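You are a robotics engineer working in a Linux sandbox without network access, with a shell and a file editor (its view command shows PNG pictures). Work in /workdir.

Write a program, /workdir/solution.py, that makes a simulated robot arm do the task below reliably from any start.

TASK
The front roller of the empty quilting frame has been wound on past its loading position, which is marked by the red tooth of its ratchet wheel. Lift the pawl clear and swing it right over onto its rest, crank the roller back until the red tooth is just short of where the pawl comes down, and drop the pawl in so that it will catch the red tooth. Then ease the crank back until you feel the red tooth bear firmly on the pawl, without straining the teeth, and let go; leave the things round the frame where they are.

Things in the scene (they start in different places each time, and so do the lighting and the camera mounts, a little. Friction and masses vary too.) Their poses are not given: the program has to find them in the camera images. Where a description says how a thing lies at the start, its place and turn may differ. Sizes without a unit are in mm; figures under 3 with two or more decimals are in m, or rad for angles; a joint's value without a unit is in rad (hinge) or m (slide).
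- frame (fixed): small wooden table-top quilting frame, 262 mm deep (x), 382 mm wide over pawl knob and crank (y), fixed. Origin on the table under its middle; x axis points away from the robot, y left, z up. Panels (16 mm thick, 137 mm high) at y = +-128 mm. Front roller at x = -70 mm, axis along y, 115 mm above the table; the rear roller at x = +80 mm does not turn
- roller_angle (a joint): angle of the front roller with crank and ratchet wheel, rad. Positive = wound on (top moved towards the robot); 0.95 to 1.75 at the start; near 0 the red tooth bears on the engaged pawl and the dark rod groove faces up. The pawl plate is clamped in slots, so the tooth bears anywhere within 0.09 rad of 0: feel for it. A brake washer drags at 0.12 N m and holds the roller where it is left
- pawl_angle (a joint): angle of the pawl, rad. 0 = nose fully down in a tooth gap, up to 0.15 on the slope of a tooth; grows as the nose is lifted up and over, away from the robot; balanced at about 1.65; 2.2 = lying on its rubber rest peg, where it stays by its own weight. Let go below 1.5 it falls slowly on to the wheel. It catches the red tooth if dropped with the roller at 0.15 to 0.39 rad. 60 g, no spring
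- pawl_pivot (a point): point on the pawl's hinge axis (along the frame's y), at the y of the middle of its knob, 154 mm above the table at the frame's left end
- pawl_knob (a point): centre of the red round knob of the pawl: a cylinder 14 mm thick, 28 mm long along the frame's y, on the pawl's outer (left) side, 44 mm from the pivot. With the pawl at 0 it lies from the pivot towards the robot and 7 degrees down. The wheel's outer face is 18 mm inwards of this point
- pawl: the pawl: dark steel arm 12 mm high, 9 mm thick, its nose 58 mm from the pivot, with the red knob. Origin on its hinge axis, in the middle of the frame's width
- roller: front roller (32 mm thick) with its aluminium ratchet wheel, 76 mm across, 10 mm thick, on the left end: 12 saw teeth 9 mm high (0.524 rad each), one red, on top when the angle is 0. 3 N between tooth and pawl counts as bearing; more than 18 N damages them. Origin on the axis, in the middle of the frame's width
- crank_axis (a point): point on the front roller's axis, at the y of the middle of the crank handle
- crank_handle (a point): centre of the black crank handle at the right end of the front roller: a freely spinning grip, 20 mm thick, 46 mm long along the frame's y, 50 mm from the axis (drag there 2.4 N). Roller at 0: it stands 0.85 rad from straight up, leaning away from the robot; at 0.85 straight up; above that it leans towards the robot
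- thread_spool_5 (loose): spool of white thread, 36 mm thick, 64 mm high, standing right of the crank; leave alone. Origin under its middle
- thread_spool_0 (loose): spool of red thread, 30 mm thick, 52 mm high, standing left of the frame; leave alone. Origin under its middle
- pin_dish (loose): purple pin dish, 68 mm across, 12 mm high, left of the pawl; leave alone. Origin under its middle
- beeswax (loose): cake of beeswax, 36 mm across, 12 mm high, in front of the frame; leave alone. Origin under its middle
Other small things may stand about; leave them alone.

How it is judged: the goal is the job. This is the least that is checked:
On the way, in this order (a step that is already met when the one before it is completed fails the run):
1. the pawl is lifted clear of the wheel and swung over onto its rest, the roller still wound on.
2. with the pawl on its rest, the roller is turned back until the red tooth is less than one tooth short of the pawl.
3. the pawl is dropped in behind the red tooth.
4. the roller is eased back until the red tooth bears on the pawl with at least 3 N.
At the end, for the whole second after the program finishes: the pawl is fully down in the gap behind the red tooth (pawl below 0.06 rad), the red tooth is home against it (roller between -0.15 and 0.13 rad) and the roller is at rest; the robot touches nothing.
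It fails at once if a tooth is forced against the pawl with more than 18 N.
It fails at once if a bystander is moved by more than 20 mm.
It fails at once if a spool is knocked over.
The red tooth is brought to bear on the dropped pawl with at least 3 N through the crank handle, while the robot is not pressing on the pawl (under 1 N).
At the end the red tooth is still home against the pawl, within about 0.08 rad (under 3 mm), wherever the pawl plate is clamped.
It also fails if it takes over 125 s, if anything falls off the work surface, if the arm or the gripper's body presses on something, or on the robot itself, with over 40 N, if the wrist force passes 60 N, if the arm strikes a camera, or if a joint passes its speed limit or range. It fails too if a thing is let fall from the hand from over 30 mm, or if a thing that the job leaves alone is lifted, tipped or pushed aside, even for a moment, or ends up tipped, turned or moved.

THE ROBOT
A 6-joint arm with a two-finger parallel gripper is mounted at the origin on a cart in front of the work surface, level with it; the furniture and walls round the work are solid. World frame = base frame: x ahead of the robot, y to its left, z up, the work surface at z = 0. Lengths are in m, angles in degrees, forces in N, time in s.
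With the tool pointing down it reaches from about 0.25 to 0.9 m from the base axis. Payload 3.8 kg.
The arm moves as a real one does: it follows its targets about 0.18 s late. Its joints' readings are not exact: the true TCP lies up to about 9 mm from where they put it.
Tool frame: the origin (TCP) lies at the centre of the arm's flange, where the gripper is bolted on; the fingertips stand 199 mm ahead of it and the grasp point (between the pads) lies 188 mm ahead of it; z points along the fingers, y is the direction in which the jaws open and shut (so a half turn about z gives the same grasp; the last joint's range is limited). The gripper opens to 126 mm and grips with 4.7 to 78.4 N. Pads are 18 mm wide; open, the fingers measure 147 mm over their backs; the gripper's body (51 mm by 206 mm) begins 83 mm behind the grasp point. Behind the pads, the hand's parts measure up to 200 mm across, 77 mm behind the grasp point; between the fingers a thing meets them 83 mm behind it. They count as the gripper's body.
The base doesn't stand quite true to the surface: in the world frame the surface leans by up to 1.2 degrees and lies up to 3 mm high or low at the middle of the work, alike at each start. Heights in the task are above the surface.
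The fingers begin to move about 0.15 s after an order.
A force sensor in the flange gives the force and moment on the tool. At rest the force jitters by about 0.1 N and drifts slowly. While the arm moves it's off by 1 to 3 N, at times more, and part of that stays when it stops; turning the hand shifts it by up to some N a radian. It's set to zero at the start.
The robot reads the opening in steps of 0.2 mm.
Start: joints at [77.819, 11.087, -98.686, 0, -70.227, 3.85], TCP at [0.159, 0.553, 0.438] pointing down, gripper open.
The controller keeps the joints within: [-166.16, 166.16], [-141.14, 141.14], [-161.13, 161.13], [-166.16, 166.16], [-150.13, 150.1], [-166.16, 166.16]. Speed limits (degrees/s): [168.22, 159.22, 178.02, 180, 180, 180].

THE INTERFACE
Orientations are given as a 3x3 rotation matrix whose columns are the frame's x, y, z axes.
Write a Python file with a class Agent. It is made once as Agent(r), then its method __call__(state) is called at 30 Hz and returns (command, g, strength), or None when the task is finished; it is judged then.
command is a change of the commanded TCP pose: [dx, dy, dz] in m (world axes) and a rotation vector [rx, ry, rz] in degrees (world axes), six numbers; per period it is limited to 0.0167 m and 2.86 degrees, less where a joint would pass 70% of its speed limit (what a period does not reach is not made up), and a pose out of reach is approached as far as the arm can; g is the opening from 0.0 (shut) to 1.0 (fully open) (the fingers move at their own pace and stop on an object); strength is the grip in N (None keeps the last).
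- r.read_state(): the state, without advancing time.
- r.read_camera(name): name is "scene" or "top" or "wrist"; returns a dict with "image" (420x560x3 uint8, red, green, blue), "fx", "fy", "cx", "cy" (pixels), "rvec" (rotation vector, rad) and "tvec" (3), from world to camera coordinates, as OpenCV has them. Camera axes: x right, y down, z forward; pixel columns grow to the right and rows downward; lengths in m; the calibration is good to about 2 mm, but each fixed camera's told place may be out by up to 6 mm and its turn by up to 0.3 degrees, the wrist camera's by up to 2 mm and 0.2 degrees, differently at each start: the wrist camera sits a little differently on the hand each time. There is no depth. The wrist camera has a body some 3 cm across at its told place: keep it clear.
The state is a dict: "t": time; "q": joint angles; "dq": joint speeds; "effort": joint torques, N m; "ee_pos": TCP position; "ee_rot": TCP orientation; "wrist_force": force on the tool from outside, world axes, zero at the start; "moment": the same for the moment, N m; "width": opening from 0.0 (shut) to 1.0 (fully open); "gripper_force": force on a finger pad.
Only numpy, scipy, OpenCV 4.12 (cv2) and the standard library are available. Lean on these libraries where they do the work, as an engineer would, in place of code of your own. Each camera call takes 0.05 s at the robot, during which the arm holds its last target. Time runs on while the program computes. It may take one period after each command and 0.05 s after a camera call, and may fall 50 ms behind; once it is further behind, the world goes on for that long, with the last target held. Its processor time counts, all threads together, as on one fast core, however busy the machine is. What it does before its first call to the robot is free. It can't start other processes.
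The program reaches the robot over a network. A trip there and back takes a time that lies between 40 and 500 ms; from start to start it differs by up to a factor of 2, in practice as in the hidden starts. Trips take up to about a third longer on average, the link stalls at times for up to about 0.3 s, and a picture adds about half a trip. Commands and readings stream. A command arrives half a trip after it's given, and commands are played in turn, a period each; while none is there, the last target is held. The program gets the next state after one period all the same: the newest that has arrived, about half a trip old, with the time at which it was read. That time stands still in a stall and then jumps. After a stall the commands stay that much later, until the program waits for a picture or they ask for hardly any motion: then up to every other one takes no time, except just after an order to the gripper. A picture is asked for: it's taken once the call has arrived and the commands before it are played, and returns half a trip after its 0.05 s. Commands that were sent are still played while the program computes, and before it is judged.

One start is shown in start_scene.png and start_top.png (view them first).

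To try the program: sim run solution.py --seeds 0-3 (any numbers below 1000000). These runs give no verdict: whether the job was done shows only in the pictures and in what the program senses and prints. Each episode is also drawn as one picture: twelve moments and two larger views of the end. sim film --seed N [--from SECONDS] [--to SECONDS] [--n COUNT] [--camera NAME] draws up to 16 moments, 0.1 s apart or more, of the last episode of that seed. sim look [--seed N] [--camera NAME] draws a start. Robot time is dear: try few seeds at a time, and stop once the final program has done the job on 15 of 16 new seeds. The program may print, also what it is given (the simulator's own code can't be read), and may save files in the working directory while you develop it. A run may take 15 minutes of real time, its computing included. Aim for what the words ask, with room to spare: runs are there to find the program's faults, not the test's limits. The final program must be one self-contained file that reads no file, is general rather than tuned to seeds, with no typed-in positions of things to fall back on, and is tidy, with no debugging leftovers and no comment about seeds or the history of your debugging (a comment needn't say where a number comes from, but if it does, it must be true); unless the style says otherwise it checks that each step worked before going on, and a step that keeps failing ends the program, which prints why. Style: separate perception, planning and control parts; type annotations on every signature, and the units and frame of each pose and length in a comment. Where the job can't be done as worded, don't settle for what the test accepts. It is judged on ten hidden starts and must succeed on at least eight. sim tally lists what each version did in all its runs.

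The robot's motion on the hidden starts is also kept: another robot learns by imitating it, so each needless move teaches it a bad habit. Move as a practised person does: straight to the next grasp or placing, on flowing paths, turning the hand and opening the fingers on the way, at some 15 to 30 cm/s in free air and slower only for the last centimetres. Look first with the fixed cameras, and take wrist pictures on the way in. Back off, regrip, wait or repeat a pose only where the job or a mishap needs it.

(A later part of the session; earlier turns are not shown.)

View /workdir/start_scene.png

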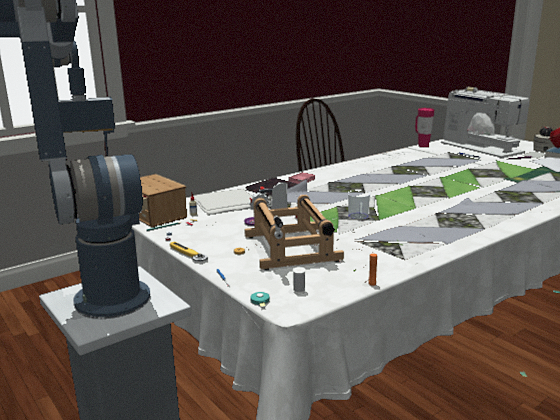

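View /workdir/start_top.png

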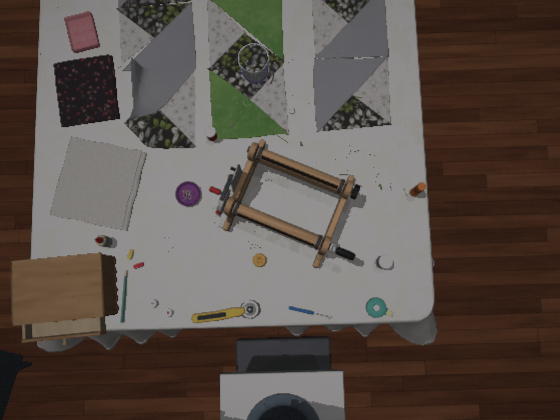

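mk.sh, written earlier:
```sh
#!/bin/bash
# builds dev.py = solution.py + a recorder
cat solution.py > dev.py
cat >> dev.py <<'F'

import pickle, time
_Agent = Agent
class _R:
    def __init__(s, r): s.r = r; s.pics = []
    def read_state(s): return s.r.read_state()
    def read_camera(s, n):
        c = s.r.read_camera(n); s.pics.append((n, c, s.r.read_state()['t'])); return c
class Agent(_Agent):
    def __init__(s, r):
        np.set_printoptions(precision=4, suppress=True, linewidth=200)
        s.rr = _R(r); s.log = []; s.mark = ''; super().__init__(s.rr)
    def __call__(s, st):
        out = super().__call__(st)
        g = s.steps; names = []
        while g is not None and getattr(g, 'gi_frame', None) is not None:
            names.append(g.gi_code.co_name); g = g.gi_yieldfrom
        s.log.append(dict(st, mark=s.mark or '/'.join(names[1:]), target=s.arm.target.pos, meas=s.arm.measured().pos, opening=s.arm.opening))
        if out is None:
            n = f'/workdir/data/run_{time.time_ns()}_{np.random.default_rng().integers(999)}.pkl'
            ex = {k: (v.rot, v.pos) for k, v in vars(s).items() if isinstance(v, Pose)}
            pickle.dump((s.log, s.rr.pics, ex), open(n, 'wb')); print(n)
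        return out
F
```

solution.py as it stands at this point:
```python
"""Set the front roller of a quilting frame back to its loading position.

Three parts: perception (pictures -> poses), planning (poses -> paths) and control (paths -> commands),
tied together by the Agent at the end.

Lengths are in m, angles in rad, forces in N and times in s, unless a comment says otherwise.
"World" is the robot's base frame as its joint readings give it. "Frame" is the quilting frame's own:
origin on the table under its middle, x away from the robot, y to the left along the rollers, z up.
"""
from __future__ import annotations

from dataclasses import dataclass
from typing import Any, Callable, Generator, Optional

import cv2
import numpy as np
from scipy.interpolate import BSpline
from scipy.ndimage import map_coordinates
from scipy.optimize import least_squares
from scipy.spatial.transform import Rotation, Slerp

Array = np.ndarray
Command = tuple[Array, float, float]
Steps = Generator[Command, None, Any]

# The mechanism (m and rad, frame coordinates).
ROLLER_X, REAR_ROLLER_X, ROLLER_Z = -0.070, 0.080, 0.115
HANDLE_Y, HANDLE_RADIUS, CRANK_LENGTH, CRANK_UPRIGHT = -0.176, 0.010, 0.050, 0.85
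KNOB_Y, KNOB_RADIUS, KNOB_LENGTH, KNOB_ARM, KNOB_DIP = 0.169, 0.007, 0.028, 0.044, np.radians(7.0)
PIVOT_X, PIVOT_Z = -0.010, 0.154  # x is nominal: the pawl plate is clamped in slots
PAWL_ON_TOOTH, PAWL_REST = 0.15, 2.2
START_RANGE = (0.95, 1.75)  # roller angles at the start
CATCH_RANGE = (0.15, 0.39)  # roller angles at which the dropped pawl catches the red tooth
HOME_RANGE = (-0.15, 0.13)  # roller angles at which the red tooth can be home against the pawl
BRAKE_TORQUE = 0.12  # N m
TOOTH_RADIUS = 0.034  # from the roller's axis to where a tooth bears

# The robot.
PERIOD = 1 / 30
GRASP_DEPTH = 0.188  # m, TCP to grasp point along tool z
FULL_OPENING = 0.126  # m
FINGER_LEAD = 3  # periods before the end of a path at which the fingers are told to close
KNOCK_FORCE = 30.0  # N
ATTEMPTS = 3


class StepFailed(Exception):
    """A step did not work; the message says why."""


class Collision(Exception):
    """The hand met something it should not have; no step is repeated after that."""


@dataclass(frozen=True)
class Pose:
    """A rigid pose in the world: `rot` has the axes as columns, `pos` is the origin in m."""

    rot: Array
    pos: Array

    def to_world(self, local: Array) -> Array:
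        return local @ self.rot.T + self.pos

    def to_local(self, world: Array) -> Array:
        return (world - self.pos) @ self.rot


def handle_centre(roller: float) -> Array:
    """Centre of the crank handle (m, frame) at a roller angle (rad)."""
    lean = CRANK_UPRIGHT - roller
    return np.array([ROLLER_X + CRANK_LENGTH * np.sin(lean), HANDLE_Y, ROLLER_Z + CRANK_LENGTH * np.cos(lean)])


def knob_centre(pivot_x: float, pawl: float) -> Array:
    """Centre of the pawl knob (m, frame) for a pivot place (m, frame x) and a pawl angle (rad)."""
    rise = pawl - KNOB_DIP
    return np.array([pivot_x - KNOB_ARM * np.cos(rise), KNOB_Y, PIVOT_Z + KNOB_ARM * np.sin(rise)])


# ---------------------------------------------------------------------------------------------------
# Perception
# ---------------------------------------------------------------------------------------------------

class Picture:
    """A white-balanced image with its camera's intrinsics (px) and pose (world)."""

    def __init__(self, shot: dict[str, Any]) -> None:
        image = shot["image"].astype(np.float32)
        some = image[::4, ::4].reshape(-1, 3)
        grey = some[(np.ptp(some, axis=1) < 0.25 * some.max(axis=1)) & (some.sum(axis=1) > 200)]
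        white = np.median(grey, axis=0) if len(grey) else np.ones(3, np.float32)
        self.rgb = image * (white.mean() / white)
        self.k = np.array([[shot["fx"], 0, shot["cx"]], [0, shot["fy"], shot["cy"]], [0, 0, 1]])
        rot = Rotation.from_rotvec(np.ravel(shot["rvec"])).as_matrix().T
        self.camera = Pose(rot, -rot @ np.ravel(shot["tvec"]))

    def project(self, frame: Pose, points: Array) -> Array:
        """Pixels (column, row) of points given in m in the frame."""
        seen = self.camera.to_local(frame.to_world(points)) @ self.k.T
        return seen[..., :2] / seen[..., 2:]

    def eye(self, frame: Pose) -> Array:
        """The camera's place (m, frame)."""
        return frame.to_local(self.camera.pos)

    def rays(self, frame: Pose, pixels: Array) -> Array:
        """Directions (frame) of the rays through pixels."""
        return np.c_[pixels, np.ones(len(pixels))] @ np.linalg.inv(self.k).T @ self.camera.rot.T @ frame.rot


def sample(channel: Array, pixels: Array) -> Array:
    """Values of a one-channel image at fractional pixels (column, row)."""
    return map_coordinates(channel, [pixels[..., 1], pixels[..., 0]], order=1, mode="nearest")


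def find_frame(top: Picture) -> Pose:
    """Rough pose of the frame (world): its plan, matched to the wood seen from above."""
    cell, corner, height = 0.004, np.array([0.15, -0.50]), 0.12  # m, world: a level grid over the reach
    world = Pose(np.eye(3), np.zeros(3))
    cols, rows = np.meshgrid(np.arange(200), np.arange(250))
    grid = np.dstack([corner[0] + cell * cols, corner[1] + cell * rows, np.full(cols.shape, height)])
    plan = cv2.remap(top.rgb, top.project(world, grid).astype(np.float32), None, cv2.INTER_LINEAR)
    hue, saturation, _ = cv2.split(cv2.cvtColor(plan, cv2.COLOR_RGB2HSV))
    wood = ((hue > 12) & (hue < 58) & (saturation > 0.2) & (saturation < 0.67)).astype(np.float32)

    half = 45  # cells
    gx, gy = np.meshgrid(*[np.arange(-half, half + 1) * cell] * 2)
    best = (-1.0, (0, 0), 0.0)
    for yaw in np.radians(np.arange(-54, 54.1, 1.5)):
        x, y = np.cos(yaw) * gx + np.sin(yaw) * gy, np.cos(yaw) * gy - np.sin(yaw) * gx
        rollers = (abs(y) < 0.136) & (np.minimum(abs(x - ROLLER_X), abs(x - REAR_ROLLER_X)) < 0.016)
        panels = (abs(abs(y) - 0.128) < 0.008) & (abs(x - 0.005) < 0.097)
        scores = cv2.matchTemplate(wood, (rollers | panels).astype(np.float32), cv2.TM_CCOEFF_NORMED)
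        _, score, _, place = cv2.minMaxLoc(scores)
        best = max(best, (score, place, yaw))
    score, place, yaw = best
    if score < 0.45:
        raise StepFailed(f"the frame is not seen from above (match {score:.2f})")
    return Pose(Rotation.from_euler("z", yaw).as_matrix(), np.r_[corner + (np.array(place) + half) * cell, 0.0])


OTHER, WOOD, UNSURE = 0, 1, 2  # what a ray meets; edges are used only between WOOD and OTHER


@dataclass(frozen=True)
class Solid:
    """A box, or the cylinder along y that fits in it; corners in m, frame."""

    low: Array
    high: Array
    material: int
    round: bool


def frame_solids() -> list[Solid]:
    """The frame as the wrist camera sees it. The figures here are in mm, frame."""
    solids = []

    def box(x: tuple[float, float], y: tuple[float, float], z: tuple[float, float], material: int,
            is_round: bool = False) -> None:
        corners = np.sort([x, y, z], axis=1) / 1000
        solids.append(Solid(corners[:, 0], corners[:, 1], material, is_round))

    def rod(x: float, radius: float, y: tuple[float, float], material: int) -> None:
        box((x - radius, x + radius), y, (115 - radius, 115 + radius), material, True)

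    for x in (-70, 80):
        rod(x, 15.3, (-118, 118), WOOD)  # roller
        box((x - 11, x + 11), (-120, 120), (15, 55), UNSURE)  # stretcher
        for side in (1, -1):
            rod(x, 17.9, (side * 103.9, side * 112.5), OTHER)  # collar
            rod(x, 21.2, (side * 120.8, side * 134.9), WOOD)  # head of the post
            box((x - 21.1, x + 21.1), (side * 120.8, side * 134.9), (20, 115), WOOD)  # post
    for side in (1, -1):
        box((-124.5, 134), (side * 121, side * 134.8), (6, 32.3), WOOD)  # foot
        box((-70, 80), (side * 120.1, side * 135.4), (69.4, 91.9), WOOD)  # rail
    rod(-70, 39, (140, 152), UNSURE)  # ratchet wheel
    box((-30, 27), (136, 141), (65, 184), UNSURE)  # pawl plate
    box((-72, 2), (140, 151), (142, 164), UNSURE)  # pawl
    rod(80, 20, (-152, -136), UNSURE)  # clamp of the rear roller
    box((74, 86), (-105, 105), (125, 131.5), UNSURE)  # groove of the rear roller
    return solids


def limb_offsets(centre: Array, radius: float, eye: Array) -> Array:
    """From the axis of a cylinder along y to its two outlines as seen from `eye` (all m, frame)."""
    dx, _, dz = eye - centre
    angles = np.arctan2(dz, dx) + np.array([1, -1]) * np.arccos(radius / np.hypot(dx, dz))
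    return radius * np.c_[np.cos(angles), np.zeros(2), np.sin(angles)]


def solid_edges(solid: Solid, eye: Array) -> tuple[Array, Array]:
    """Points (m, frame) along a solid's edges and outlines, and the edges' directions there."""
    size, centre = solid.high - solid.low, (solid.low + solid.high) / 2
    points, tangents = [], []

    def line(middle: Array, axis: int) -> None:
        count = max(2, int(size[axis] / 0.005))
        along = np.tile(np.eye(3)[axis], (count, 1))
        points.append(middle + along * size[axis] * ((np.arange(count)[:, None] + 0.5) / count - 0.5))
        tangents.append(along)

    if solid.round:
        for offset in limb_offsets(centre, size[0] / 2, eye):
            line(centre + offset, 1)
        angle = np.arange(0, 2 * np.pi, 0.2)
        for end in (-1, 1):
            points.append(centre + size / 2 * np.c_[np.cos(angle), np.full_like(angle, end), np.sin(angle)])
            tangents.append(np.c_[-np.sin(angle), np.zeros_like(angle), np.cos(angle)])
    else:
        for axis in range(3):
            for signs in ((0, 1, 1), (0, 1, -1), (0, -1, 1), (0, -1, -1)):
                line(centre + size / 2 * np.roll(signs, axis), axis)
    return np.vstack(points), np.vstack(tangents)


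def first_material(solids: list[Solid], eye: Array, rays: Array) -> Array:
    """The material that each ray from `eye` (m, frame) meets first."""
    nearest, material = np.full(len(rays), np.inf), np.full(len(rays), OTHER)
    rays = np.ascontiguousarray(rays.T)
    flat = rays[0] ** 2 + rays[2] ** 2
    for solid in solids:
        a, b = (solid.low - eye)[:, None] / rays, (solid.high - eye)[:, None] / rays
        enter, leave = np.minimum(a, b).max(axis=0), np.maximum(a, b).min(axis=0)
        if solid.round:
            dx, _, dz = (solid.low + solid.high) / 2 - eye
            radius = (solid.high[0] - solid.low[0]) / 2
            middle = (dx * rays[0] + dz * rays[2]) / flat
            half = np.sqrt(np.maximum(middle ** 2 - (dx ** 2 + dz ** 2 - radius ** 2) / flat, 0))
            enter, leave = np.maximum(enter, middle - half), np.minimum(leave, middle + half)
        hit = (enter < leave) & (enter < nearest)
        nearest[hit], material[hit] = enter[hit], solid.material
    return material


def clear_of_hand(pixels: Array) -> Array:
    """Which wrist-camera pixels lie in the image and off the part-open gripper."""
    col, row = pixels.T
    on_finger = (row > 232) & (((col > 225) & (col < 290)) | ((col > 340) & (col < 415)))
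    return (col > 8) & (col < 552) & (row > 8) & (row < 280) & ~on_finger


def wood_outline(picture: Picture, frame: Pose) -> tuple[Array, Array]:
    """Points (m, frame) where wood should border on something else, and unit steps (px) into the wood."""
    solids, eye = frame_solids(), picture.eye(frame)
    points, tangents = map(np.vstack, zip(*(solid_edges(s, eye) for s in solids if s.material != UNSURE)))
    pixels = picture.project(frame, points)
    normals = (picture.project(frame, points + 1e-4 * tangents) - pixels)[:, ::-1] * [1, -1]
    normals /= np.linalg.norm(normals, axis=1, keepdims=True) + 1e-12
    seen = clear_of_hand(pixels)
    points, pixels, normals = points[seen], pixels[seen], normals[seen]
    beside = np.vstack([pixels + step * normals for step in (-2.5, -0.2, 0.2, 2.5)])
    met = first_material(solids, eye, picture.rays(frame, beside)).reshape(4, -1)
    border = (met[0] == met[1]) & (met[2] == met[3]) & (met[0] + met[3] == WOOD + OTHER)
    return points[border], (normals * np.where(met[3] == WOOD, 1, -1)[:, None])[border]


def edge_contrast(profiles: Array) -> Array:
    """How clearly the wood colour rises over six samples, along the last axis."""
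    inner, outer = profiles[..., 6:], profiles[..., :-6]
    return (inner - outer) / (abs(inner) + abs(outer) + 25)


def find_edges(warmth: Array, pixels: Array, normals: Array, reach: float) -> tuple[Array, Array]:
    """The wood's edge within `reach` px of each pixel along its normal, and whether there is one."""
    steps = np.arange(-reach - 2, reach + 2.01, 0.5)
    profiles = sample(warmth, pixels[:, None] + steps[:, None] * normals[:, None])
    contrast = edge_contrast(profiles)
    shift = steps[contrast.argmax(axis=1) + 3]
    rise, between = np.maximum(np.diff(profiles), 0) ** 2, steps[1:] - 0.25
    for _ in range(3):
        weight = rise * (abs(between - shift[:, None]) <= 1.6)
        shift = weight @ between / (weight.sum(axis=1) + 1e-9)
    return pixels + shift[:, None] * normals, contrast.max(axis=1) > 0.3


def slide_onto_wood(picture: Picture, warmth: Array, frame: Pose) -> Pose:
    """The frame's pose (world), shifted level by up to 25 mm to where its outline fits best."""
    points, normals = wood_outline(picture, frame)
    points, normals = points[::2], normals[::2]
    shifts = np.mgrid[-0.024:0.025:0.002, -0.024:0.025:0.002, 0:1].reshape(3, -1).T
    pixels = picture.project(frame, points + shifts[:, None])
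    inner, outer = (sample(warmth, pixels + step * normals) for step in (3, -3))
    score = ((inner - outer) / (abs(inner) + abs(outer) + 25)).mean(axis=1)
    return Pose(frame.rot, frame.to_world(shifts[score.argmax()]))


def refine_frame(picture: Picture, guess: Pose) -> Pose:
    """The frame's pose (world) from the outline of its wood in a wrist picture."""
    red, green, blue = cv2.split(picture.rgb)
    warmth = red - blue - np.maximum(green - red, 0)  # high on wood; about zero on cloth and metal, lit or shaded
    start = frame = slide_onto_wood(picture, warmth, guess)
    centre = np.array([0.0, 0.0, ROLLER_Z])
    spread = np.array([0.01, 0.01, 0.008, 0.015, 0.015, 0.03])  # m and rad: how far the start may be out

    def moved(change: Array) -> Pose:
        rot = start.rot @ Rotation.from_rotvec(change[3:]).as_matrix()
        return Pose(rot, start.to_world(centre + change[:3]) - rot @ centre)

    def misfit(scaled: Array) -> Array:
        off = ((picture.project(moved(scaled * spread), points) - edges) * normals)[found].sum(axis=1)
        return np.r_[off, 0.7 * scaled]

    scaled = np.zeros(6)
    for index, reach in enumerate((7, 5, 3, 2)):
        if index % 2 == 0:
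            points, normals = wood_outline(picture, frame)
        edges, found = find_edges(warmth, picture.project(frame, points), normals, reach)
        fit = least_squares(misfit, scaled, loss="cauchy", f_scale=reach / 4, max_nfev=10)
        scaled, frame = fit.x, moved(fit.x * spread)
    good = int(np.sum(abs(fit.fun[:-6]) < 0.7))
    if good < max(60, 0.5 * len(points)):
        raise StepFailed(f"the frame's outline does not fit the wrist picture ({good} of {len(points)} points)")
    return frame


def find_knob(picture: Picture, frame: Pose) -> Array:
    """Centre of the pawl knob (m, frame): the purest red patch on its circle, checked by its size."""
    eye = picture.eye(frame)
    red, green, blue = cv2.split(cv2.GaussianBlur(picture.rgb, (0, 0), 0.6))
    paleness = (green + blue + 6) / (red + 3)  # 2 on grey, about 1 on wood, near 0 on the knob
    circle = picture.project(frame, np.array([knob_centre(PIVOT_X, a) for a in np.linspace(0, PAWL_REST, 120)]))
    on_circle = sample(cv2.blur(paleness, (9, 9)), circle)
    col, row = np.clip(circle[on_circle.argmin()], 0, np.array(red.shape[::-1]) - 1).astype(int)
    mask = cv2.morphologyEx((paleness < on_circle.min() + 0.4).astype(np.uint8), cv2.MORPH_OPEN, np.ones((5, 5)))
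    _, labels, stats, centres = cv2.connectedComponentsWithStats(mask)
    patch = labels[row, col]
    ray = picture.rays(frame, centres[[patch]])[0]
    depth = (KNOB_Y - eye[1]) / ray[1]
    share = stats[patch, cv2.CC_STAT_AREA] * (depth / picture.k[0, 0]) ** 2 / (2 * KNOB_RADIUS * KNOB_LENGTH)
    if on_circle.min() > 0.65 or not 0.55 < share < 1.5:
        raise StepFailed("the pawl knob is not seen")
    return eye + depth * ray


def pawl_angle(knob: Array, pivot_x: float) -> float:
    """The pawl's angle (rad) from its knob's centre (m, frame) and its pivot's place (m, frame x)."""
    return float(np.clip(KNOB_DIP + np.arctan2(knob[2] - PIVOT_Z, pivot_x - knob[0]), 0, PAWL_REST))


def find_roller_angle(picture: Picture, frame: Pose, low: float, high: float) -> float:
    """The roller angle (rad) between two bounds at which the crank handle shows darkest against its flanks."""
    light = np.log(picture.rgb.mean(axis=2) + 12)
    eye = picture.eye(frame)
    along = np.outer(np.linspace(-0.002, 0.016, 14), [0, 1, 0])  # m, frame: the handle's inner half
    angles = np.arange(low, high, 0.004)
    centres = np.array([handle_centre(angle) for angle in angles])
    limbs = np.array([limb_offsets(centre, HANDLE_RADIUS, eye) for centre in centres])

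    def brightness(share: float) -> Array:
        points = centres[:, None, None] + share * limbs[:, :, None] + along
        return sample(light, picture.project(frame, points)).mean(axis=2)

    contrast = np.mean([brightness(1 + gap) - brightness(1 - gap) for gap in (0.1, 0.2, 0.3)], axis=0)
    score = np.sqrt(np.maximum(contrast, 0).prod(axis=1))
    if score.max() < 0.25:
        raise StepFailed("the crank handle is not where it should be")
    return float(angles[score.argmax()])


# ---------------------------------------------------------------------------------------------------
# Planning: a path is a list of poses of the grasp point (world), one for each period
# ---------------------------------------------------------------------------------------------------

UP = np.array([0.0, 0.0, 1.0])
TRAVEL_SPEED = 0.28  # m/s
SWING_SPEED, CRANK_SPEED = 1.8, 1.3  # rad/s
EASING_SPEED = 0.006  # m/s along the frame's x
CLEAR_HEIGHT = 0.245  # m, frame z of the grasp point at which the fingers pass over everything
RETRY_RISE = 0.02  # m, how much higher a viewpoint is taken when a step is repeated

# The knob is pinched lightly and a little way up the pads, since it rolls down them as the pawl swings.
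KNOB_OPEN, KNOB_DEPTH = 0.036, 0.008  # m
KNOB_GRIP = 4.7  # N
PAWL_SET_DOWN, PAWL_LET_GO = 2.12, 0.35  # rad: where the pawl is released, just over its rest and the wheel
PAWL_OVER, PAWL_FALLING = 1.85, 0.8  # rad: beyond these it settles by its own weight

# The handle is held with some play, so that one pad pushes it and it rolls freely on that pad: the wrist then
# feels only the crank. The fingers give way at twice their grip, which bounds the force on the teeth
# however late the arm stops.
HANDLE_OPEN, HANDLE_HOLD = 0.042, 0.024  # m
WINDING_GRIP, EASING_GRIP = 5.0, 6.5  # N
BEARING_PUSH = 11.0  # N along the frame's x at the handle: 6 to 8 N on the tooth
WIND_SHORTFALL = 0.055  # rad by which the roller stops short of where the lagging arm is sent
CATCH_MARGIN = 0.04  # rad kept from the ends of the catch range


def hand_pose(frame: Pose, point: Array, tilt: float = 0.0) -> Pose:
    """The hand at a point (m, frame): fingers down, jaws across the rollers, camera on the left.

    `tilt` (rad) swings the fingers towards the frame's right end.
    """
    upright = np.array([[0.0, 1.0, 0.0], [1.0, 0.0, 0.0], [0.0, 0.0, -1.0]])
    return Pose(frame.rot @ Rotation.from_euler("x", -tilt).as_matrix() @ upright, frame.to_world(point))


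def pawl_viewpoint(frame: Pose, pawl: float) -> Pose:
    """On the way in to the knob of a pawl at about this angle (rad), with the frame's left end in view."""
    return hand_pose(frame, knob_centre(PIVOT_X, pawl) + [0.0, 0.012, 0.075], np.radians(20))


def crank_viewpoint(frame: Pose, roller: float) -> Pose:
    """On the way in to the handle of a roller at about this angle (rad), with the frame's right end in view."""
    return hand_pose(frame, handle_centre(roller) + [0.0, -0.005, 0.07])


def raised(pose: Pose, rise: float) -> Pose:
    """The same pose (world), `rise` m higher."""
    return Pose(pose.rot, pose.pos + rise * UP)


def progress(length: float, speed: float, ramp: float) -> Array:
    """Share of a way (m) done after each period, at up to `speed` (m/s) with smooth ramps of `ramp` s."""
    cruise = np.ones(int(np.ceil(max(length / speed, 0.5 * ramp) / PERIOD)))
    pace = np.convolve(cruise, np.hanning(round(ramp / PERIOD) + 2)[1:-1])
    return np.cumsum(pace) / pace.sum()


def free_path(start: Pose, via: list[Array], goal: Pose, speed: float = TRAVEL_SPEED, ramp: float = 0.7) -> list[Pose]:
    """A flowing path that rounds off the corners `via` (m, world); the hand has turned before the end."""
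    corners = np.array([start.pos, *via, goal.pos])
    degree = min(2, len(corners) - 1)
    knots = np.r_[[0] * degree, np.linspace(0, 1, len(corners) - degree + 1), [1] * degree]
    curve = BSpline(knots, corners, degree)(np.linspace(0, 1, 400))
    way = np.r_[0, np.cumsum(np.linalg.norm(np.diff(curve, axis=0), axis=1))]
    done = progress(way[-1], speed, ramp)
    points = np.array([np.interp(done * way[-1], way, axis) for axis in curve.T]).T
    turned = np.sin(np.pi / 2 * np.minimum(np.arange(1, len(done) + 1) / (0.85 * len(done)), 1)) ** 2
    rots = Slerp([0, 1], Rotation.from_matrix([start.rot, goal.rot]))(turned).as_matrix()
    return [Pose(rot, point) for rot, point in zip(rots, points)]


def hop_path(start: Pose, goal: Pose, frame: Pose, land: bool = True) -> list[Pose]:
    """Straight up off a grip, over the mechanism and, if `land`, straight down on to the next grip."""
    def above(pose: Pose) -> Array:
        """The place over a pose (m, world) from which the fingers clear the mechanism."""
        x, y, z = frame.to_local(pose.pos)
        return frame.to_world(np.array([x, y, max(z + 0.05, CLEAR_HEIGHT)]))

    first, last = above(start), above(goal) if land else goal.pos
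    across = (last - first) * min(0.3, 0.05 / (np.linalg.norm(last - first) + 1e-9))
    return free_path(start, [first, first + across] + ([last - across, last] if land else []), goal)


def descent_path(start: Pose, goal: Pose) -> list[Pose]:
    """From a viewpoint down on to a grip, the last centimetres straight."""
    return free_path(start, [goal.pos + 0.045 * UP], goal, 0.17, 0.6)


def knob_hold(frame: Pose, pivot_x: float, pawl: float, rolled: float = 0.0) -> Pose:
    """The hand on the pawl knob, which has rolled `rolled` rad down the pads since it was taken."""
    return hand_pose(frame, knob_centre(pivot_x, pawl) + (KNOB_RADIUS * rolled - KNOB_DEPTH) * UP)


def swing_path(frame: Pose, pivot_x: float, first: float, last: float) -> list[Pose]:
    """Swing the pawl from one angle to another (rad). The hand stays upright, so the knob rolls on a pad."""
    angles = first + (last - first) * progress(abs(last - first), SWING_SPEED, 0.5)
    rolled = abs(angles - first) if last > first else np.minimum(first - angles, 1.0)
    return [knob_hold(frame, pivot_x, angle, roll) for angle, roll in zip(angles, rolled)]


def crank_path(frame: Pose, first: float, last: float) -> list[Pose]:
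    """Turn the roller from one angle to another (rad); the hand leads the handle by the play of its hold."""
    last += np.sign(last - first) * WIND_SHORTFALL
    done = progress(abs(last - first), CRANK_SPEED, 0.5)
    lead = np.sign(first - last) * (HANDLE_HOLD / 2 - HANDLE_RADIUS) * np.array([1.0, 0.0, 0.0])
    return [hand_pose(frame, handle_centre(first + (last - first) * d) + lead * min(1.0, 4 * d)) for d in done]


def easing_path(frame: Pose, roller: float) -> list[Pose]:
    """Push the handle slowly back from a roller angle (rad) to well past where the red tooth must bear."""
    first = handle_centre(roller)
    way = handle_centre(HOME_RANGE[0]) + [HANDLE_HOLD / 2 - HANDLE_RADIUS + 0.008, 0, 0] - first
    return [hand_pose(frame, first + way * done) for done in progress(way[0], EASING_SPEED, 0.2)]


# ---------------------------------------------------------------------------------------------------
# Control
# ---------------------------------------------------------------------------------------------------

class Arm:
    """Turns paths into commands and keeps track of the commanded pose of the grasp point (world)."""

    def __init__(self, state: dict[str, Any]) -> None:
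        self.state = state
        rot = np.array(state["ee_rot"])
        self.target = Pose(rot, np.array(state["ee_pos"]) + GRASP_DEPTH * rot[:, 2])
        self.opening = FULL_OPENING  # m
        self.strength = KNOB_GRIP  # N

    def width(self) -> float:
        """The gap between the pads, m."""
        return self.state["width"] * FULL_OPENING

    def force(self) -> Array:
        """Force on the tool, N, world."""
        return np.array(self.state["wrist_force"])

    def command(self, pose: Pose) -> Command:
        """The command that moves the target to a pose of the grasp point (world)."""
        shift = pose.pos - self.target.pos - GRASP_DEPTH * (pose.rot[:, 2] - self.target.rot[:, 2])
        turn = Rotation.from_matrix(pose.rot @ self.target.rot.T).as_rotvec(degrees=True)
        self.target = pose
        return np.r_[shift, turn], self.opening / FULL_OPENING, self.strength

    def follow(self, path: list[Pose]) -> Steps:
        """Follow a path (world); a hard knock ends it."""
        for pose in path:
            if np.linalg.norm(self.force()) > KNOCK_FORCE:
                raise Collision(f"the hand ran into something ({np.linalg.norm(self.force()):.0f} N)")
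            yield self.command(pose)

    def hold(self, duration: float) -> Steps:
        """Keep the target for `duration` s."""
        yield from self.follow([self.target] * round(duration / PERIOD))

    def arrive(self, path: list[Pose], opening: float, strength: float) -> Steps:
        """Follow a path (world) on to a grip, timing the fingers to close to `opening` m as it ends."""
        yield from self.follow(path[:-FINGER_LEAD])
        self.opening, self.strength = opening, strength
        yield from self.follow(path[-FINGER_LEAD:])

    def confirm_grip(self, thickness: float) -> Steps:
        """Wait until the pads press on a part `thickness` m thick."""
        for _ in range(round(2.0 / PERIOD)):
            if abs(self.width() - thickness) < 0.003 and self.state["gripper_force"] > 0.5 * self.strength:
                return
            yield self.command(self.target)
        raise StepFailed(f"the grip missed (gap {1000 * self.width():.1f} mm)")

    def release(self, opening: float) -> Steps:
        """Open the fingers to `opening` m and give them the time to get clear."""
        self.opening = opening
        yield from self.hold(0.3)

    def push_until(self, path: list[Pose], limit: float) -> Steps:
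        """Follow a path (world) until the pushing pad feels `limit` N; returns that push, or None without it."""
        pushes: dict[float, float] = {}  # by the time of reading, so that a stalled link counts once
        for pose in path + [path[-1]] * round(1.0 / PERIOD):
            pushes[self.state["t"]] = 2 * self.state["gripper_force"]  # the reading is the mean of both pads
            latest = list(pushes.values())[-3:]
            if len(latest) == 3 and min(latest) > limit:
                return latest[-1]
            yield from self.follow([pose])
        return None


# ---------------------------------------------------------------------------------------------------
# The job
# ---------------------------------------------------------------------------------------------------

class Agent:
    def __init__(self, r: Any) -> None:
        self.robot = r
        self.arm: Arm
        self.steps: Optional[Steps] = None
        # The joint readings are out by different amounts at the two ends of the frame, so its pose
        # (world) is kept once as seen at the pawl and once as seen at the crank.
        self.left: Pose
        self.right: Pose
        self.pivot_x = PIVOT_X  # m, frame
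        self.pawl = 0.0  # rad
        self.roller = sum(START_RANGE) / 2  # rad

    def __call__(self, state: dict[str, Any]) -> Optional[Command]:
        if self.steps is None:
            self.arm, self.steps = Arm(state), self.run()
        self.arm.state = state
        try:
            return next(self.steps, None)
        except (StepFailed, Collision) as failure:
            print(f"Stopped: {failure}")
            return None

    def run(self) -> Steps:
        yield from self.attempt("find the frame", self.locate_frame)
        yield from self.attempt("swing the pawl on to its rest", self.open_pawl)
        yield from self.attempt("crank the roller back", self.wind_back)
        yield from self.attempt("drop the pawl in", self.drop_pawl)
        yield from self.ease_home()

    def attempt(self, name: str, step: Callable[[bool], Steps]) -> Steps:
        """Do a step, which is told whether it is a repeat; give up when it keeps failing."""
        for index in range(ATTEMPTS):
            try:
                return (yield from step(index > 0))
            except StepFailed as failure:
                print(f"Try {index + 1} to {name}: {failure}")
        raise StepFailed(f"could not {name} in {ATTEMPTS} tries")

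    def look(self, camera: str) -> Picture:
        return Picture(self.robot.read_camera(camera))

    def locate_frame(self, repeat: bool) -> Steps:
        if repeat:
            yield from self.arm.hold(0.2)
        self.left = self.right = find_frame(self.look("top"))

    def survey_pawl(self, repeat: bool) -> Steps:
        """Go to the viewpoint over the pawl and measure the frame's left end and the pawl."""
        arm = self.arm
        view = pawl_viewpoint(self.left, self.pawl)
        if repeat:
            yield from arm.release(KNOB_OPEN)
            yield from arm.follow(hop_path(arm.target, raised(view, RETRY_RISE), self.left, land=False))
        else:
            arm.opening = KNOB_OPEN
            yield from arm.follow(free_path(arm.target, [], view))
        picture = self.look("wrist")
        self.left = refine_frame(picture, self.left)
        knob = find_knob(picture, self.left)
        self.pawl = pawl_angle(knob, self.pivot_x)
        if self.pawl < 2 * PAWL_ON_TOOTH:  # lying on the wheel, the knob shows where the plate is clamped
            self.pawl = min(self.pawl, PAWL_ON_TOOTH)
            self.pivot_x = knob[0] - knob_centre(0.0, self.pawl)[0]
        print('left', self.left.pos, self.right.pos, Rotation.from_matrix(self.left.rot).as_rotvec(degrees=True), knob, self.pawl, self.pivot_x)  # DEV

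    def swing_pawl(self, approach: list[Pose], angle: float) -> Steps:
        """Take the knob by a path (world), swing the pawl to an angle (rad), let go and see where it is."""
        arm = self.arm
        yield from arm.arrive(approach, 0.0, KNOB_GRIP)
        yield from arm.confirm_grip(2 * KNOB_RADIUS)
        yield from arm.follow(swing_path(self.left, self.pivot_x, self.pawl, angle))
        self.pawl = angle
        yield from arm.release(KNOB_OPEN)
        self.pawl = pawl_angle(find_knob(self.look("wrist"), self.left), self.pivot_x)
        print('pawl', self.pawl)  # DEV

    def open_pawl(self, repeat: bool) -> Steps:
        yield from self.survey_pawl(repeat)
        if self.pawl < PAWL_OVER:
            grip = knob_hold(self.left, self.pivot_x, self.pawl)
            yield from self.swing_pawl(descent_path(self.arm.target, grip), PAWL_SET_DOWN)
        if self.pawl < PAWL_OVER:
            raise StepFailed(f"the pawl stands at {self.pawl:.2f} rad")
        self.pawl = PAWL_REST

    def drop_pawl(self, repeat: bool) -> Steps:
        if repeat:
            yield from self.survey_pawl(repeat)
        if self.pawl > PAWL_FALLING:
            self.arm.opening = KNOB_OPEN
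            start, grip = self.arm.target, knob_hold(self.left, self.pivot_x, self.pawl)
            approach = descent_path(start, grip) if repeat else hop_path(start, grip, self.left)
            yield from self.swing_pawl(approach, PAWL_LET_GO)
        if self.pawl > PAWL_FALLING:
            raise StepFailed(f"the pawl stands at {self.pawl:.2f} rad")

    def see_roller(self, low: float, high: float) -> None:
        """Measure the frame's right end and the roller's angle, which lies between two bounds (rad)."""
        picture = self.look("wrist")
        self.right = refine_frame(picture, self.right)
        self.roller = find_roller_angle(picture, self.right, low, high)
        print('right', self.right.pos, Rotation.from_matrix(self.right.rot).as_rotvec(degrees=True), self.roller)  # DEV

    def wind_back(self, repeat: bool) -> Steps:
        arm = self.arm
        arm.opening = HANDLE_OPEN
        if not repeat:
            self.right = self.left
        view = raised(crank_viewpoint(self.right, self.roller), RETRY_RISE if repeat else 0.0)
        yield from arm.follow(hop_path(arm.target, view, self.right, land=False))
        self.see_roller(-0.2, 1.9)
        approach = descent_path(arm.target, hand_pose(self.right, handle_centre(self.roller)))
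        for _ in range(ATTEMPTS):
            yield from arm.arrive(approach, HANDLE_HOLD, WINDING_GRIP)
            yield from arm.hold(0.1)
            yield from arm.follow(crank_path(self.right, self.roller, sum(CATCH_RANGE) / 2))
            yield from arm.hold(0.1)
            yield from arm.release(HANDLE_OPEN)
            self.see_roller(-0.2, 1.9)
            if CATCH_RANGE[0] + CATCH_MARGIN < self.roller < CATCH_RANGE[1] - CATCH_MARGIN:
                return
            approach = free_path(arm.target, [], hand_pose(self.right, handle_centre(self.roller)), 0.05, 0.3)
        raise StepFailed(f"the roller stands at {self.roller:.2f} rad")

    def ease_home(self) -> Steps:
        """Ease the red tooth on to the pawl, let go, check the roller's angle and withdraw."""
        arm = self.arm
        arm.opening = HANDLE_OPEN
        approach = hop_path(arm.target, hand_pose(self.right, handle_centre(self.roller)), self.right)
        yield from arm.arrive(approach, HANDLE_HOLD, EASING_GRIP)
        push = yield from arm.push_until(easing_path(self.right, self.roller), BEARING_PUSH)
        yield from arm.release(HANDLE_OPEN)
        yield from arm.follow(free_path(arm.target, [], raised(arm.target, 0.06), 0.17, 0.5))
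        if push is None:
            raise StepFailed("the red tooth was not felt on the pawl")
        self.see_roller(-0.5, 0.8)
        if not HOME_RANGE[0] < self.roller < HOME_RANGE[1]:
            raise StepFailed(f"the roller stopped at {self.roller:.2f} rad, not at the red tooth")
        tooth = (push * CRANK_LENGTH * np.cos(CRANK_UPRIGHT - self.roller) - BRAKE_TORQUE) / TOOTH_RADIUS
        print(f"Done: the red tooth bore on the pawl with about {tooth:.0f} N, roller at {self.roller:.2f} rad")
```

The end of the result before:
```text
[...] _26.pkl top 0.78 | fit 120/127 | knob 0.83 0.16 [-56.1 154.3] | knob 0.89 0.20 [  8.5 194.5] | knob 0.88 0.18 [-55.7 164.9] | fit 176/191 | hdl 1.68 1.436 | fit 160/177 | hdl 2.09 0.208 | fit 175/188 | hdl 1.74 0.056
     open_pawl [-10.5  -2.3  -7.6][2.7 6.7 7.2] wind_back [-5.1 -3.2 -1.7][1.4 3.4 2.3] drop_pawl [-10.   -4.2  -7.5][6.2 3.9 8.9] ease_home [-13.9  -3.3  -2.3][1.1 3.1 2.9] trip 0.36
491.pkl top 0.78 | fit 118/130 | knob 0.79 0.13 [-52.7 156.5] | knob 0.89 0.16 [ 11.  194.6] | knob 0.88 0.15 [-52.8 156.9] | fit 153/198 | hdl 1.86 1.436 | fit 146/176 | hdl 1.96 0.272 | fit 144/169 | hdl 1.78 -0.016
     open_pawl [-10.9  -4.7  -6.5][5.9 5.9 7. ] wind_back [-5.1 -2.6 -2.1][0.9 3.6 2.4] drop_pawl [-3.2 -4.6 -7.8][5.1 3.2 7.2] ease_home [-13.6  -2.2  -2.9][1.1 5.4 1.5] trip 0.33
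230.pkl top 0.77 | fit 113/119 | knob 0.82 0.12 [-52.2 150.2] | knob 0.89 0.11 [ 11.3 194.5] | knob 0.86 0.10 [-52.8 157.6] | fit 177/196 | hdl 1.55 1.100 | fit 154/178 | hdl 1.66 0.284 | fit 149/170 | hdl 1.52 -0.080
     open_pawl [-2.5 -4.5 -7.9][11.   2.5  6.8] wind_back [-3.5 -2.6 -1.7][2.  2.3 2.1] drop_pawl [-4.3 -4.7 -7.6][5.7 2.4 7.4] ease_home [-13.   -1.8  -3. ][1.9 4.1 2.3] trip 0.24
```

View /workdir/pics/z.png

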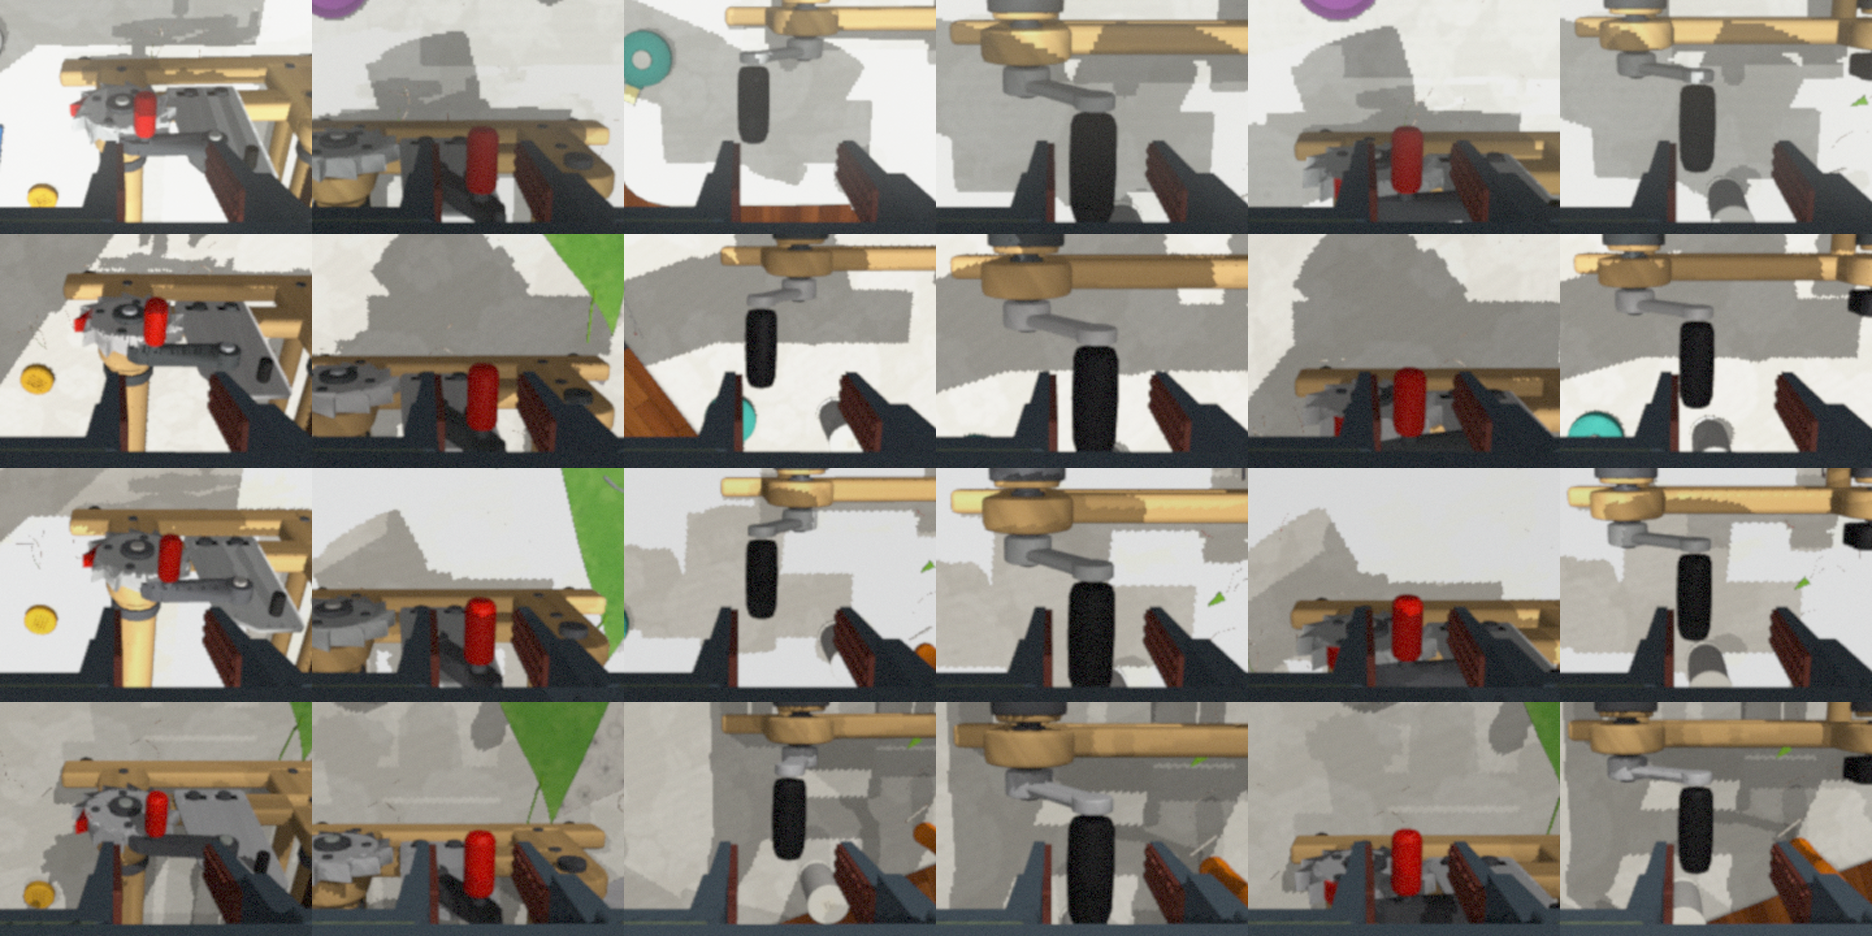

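```bash
cd /workdir; cat > ed.py <<'E'
s=open('solution.py').read()
def rep(a,b):
    global s
    assert a in s,a
    s=s.replace(a,b)
rep("on_circle.min() > 0.65","on_circle.min() > 0.75")
rep("WIND_SHORTFALL = 0.055","WIND_SHORTFALL = 0.045")
rep('''        for _ in range(ATTEMPTS):
            yield from arm.arrive(approach, HANDLE_HOLD''','''        aim = wanted = sum(CATCH_RANGE) / 2
        for _ in range(ATTEMPTS):
            yield from arm.arrive(approach, HANDLE_HOLD''')
rep("self.roller, sum(CATCH_RANGE) / 2))","self.roller, aim))")
rep('''                return
            approach = free_path''','''                return
            aim += float(np.clip(0.5 * (wanted - self.roller), -0.05, 0.05))
            approach = free_path''')
open('solution.py','w').write(s)
E
python3 ed.py; ./mk.sh; cp dev.py fault.py; cat >> fault.py <<'E'

_cp=crank_path;_kh=descent_path;_sp=swing_path;N={'c':0,'k':0,'s':0}
def crank_path(f,a,b):
    N['c']+=1
    return _cp(f,a,b-0.13 if N['c']==1 else b)
def descent_path(a,g):
    N['k']+=1
    return _kh(a,raised(g,.035) if N['k']==1 else g)
def swing_path(f,p,a,b):
    N['s']+=1
    return _sp(f,p,a,1.9 if N['s']==2 else b)
_run=_Agent.run
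def run(s):
    yield from _run(s)
    s.arm.opening=.1
    v=hand_pose(s.left,np.array([-.05,.215,.225]),np.radians(45))
    yield from s.arm.follow(hop_path(s.arm.target,v,s.left,land=False))
    yield from s.arm.hold(.4)
    p=s.look('wrist');f=refine_frame(p,s.left);k=find_knob(p,f);print('END pawl',k,KNOB_DIP+np.arctan2(k[2]-PIVOT_Z,s.pivot_x-k[0]))
    cv2.imwrite('/workdir/pics/z.png',cv2.resize(p.rgb[90:290,190:430,::-1].clip(0,255).astype(np.uint8),None,fx=4,fy=4,interpolation=cv2.INTER_CUBIC))
_Agent.run=run
E
sim run fault.py --seeds 5
```

View /workdir/pics/z.png

```text
seed 5: ran (44.58 s, 0.38 s of it while the program computed)
  peaks (forces smoothed over 0.04 s; joint_speed as a share of its limit): {'wrist_N': 15.43, 'joint_speed': 0.37}
  printed:
    Try 1 to swing the pawl on to its rest: the frame's outline does not fit the wrist picture (60 of 121 points)
    left [ 0.5366 -0.0501 -0.0081] [ 0.538 -0.044  0.   ] [-1.057   0.0186 -5.0878] [-0.0554  0.169   0.1564] 0.15 -0.011436762732755117
    Try 2 to swing the pawl on to its rest: the grip missed (gap 0.4 mm)
    left [ 0.5368 -0.0501 -0.0079] [ 0.538 -0.044  0.   ] [-1.0766 -0.0368 -4.9806] [-0.0549  0.169   0.1557] 0.15 -0.010883780123864026
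    pawl 2.2
    right [ 0.5365 -0.044  -0.0082] [-0.7764 -0.3049 -4.8712] 0.9880000000000011
    right [ 0.5352 -0.0435 -0.0065] [-0.3974  0.2315 -4.8259] 0.12000000000000027
    right [ 0.5351 -0.0433 -0.0065] [-0.3309  0.3163 -4.8141] 0.3520000000000005
    right [ 0.5352 -0.0434 -0.0064] [-0.3738  0.2365 -4.8553] 0.24400000000000038
    pawl 1.9531167725468552
    Try 1 to drop the pawl in: the pawl stands at 1.95 rad
    left [ 0.5367 -0.0505 -0.0071] [ 0.5352 -0.0434 -0.0064] [-1.4921 -0.1976 -4.8025] [0.0109 0.169  0.1962] 2.169859180555871 -0.010883780123864026
    pawl 0.12261154521362652
    right [ 0.5354 -0.0437 -0.0063] [-0.5048  0.2221 -4.8917] 0.01600000000000046
    Done: the red tooth bore on the pawl with about 8 N, roller at 0.02 rad
    END pawl [-0.0539  0.169   0.1501] 0.03203008190905622
    /workdir/data/run_1799220918759130351_111.pkl
seed 5 drawn, picture: /workdir/pics/film_14_5.png
1 run
```

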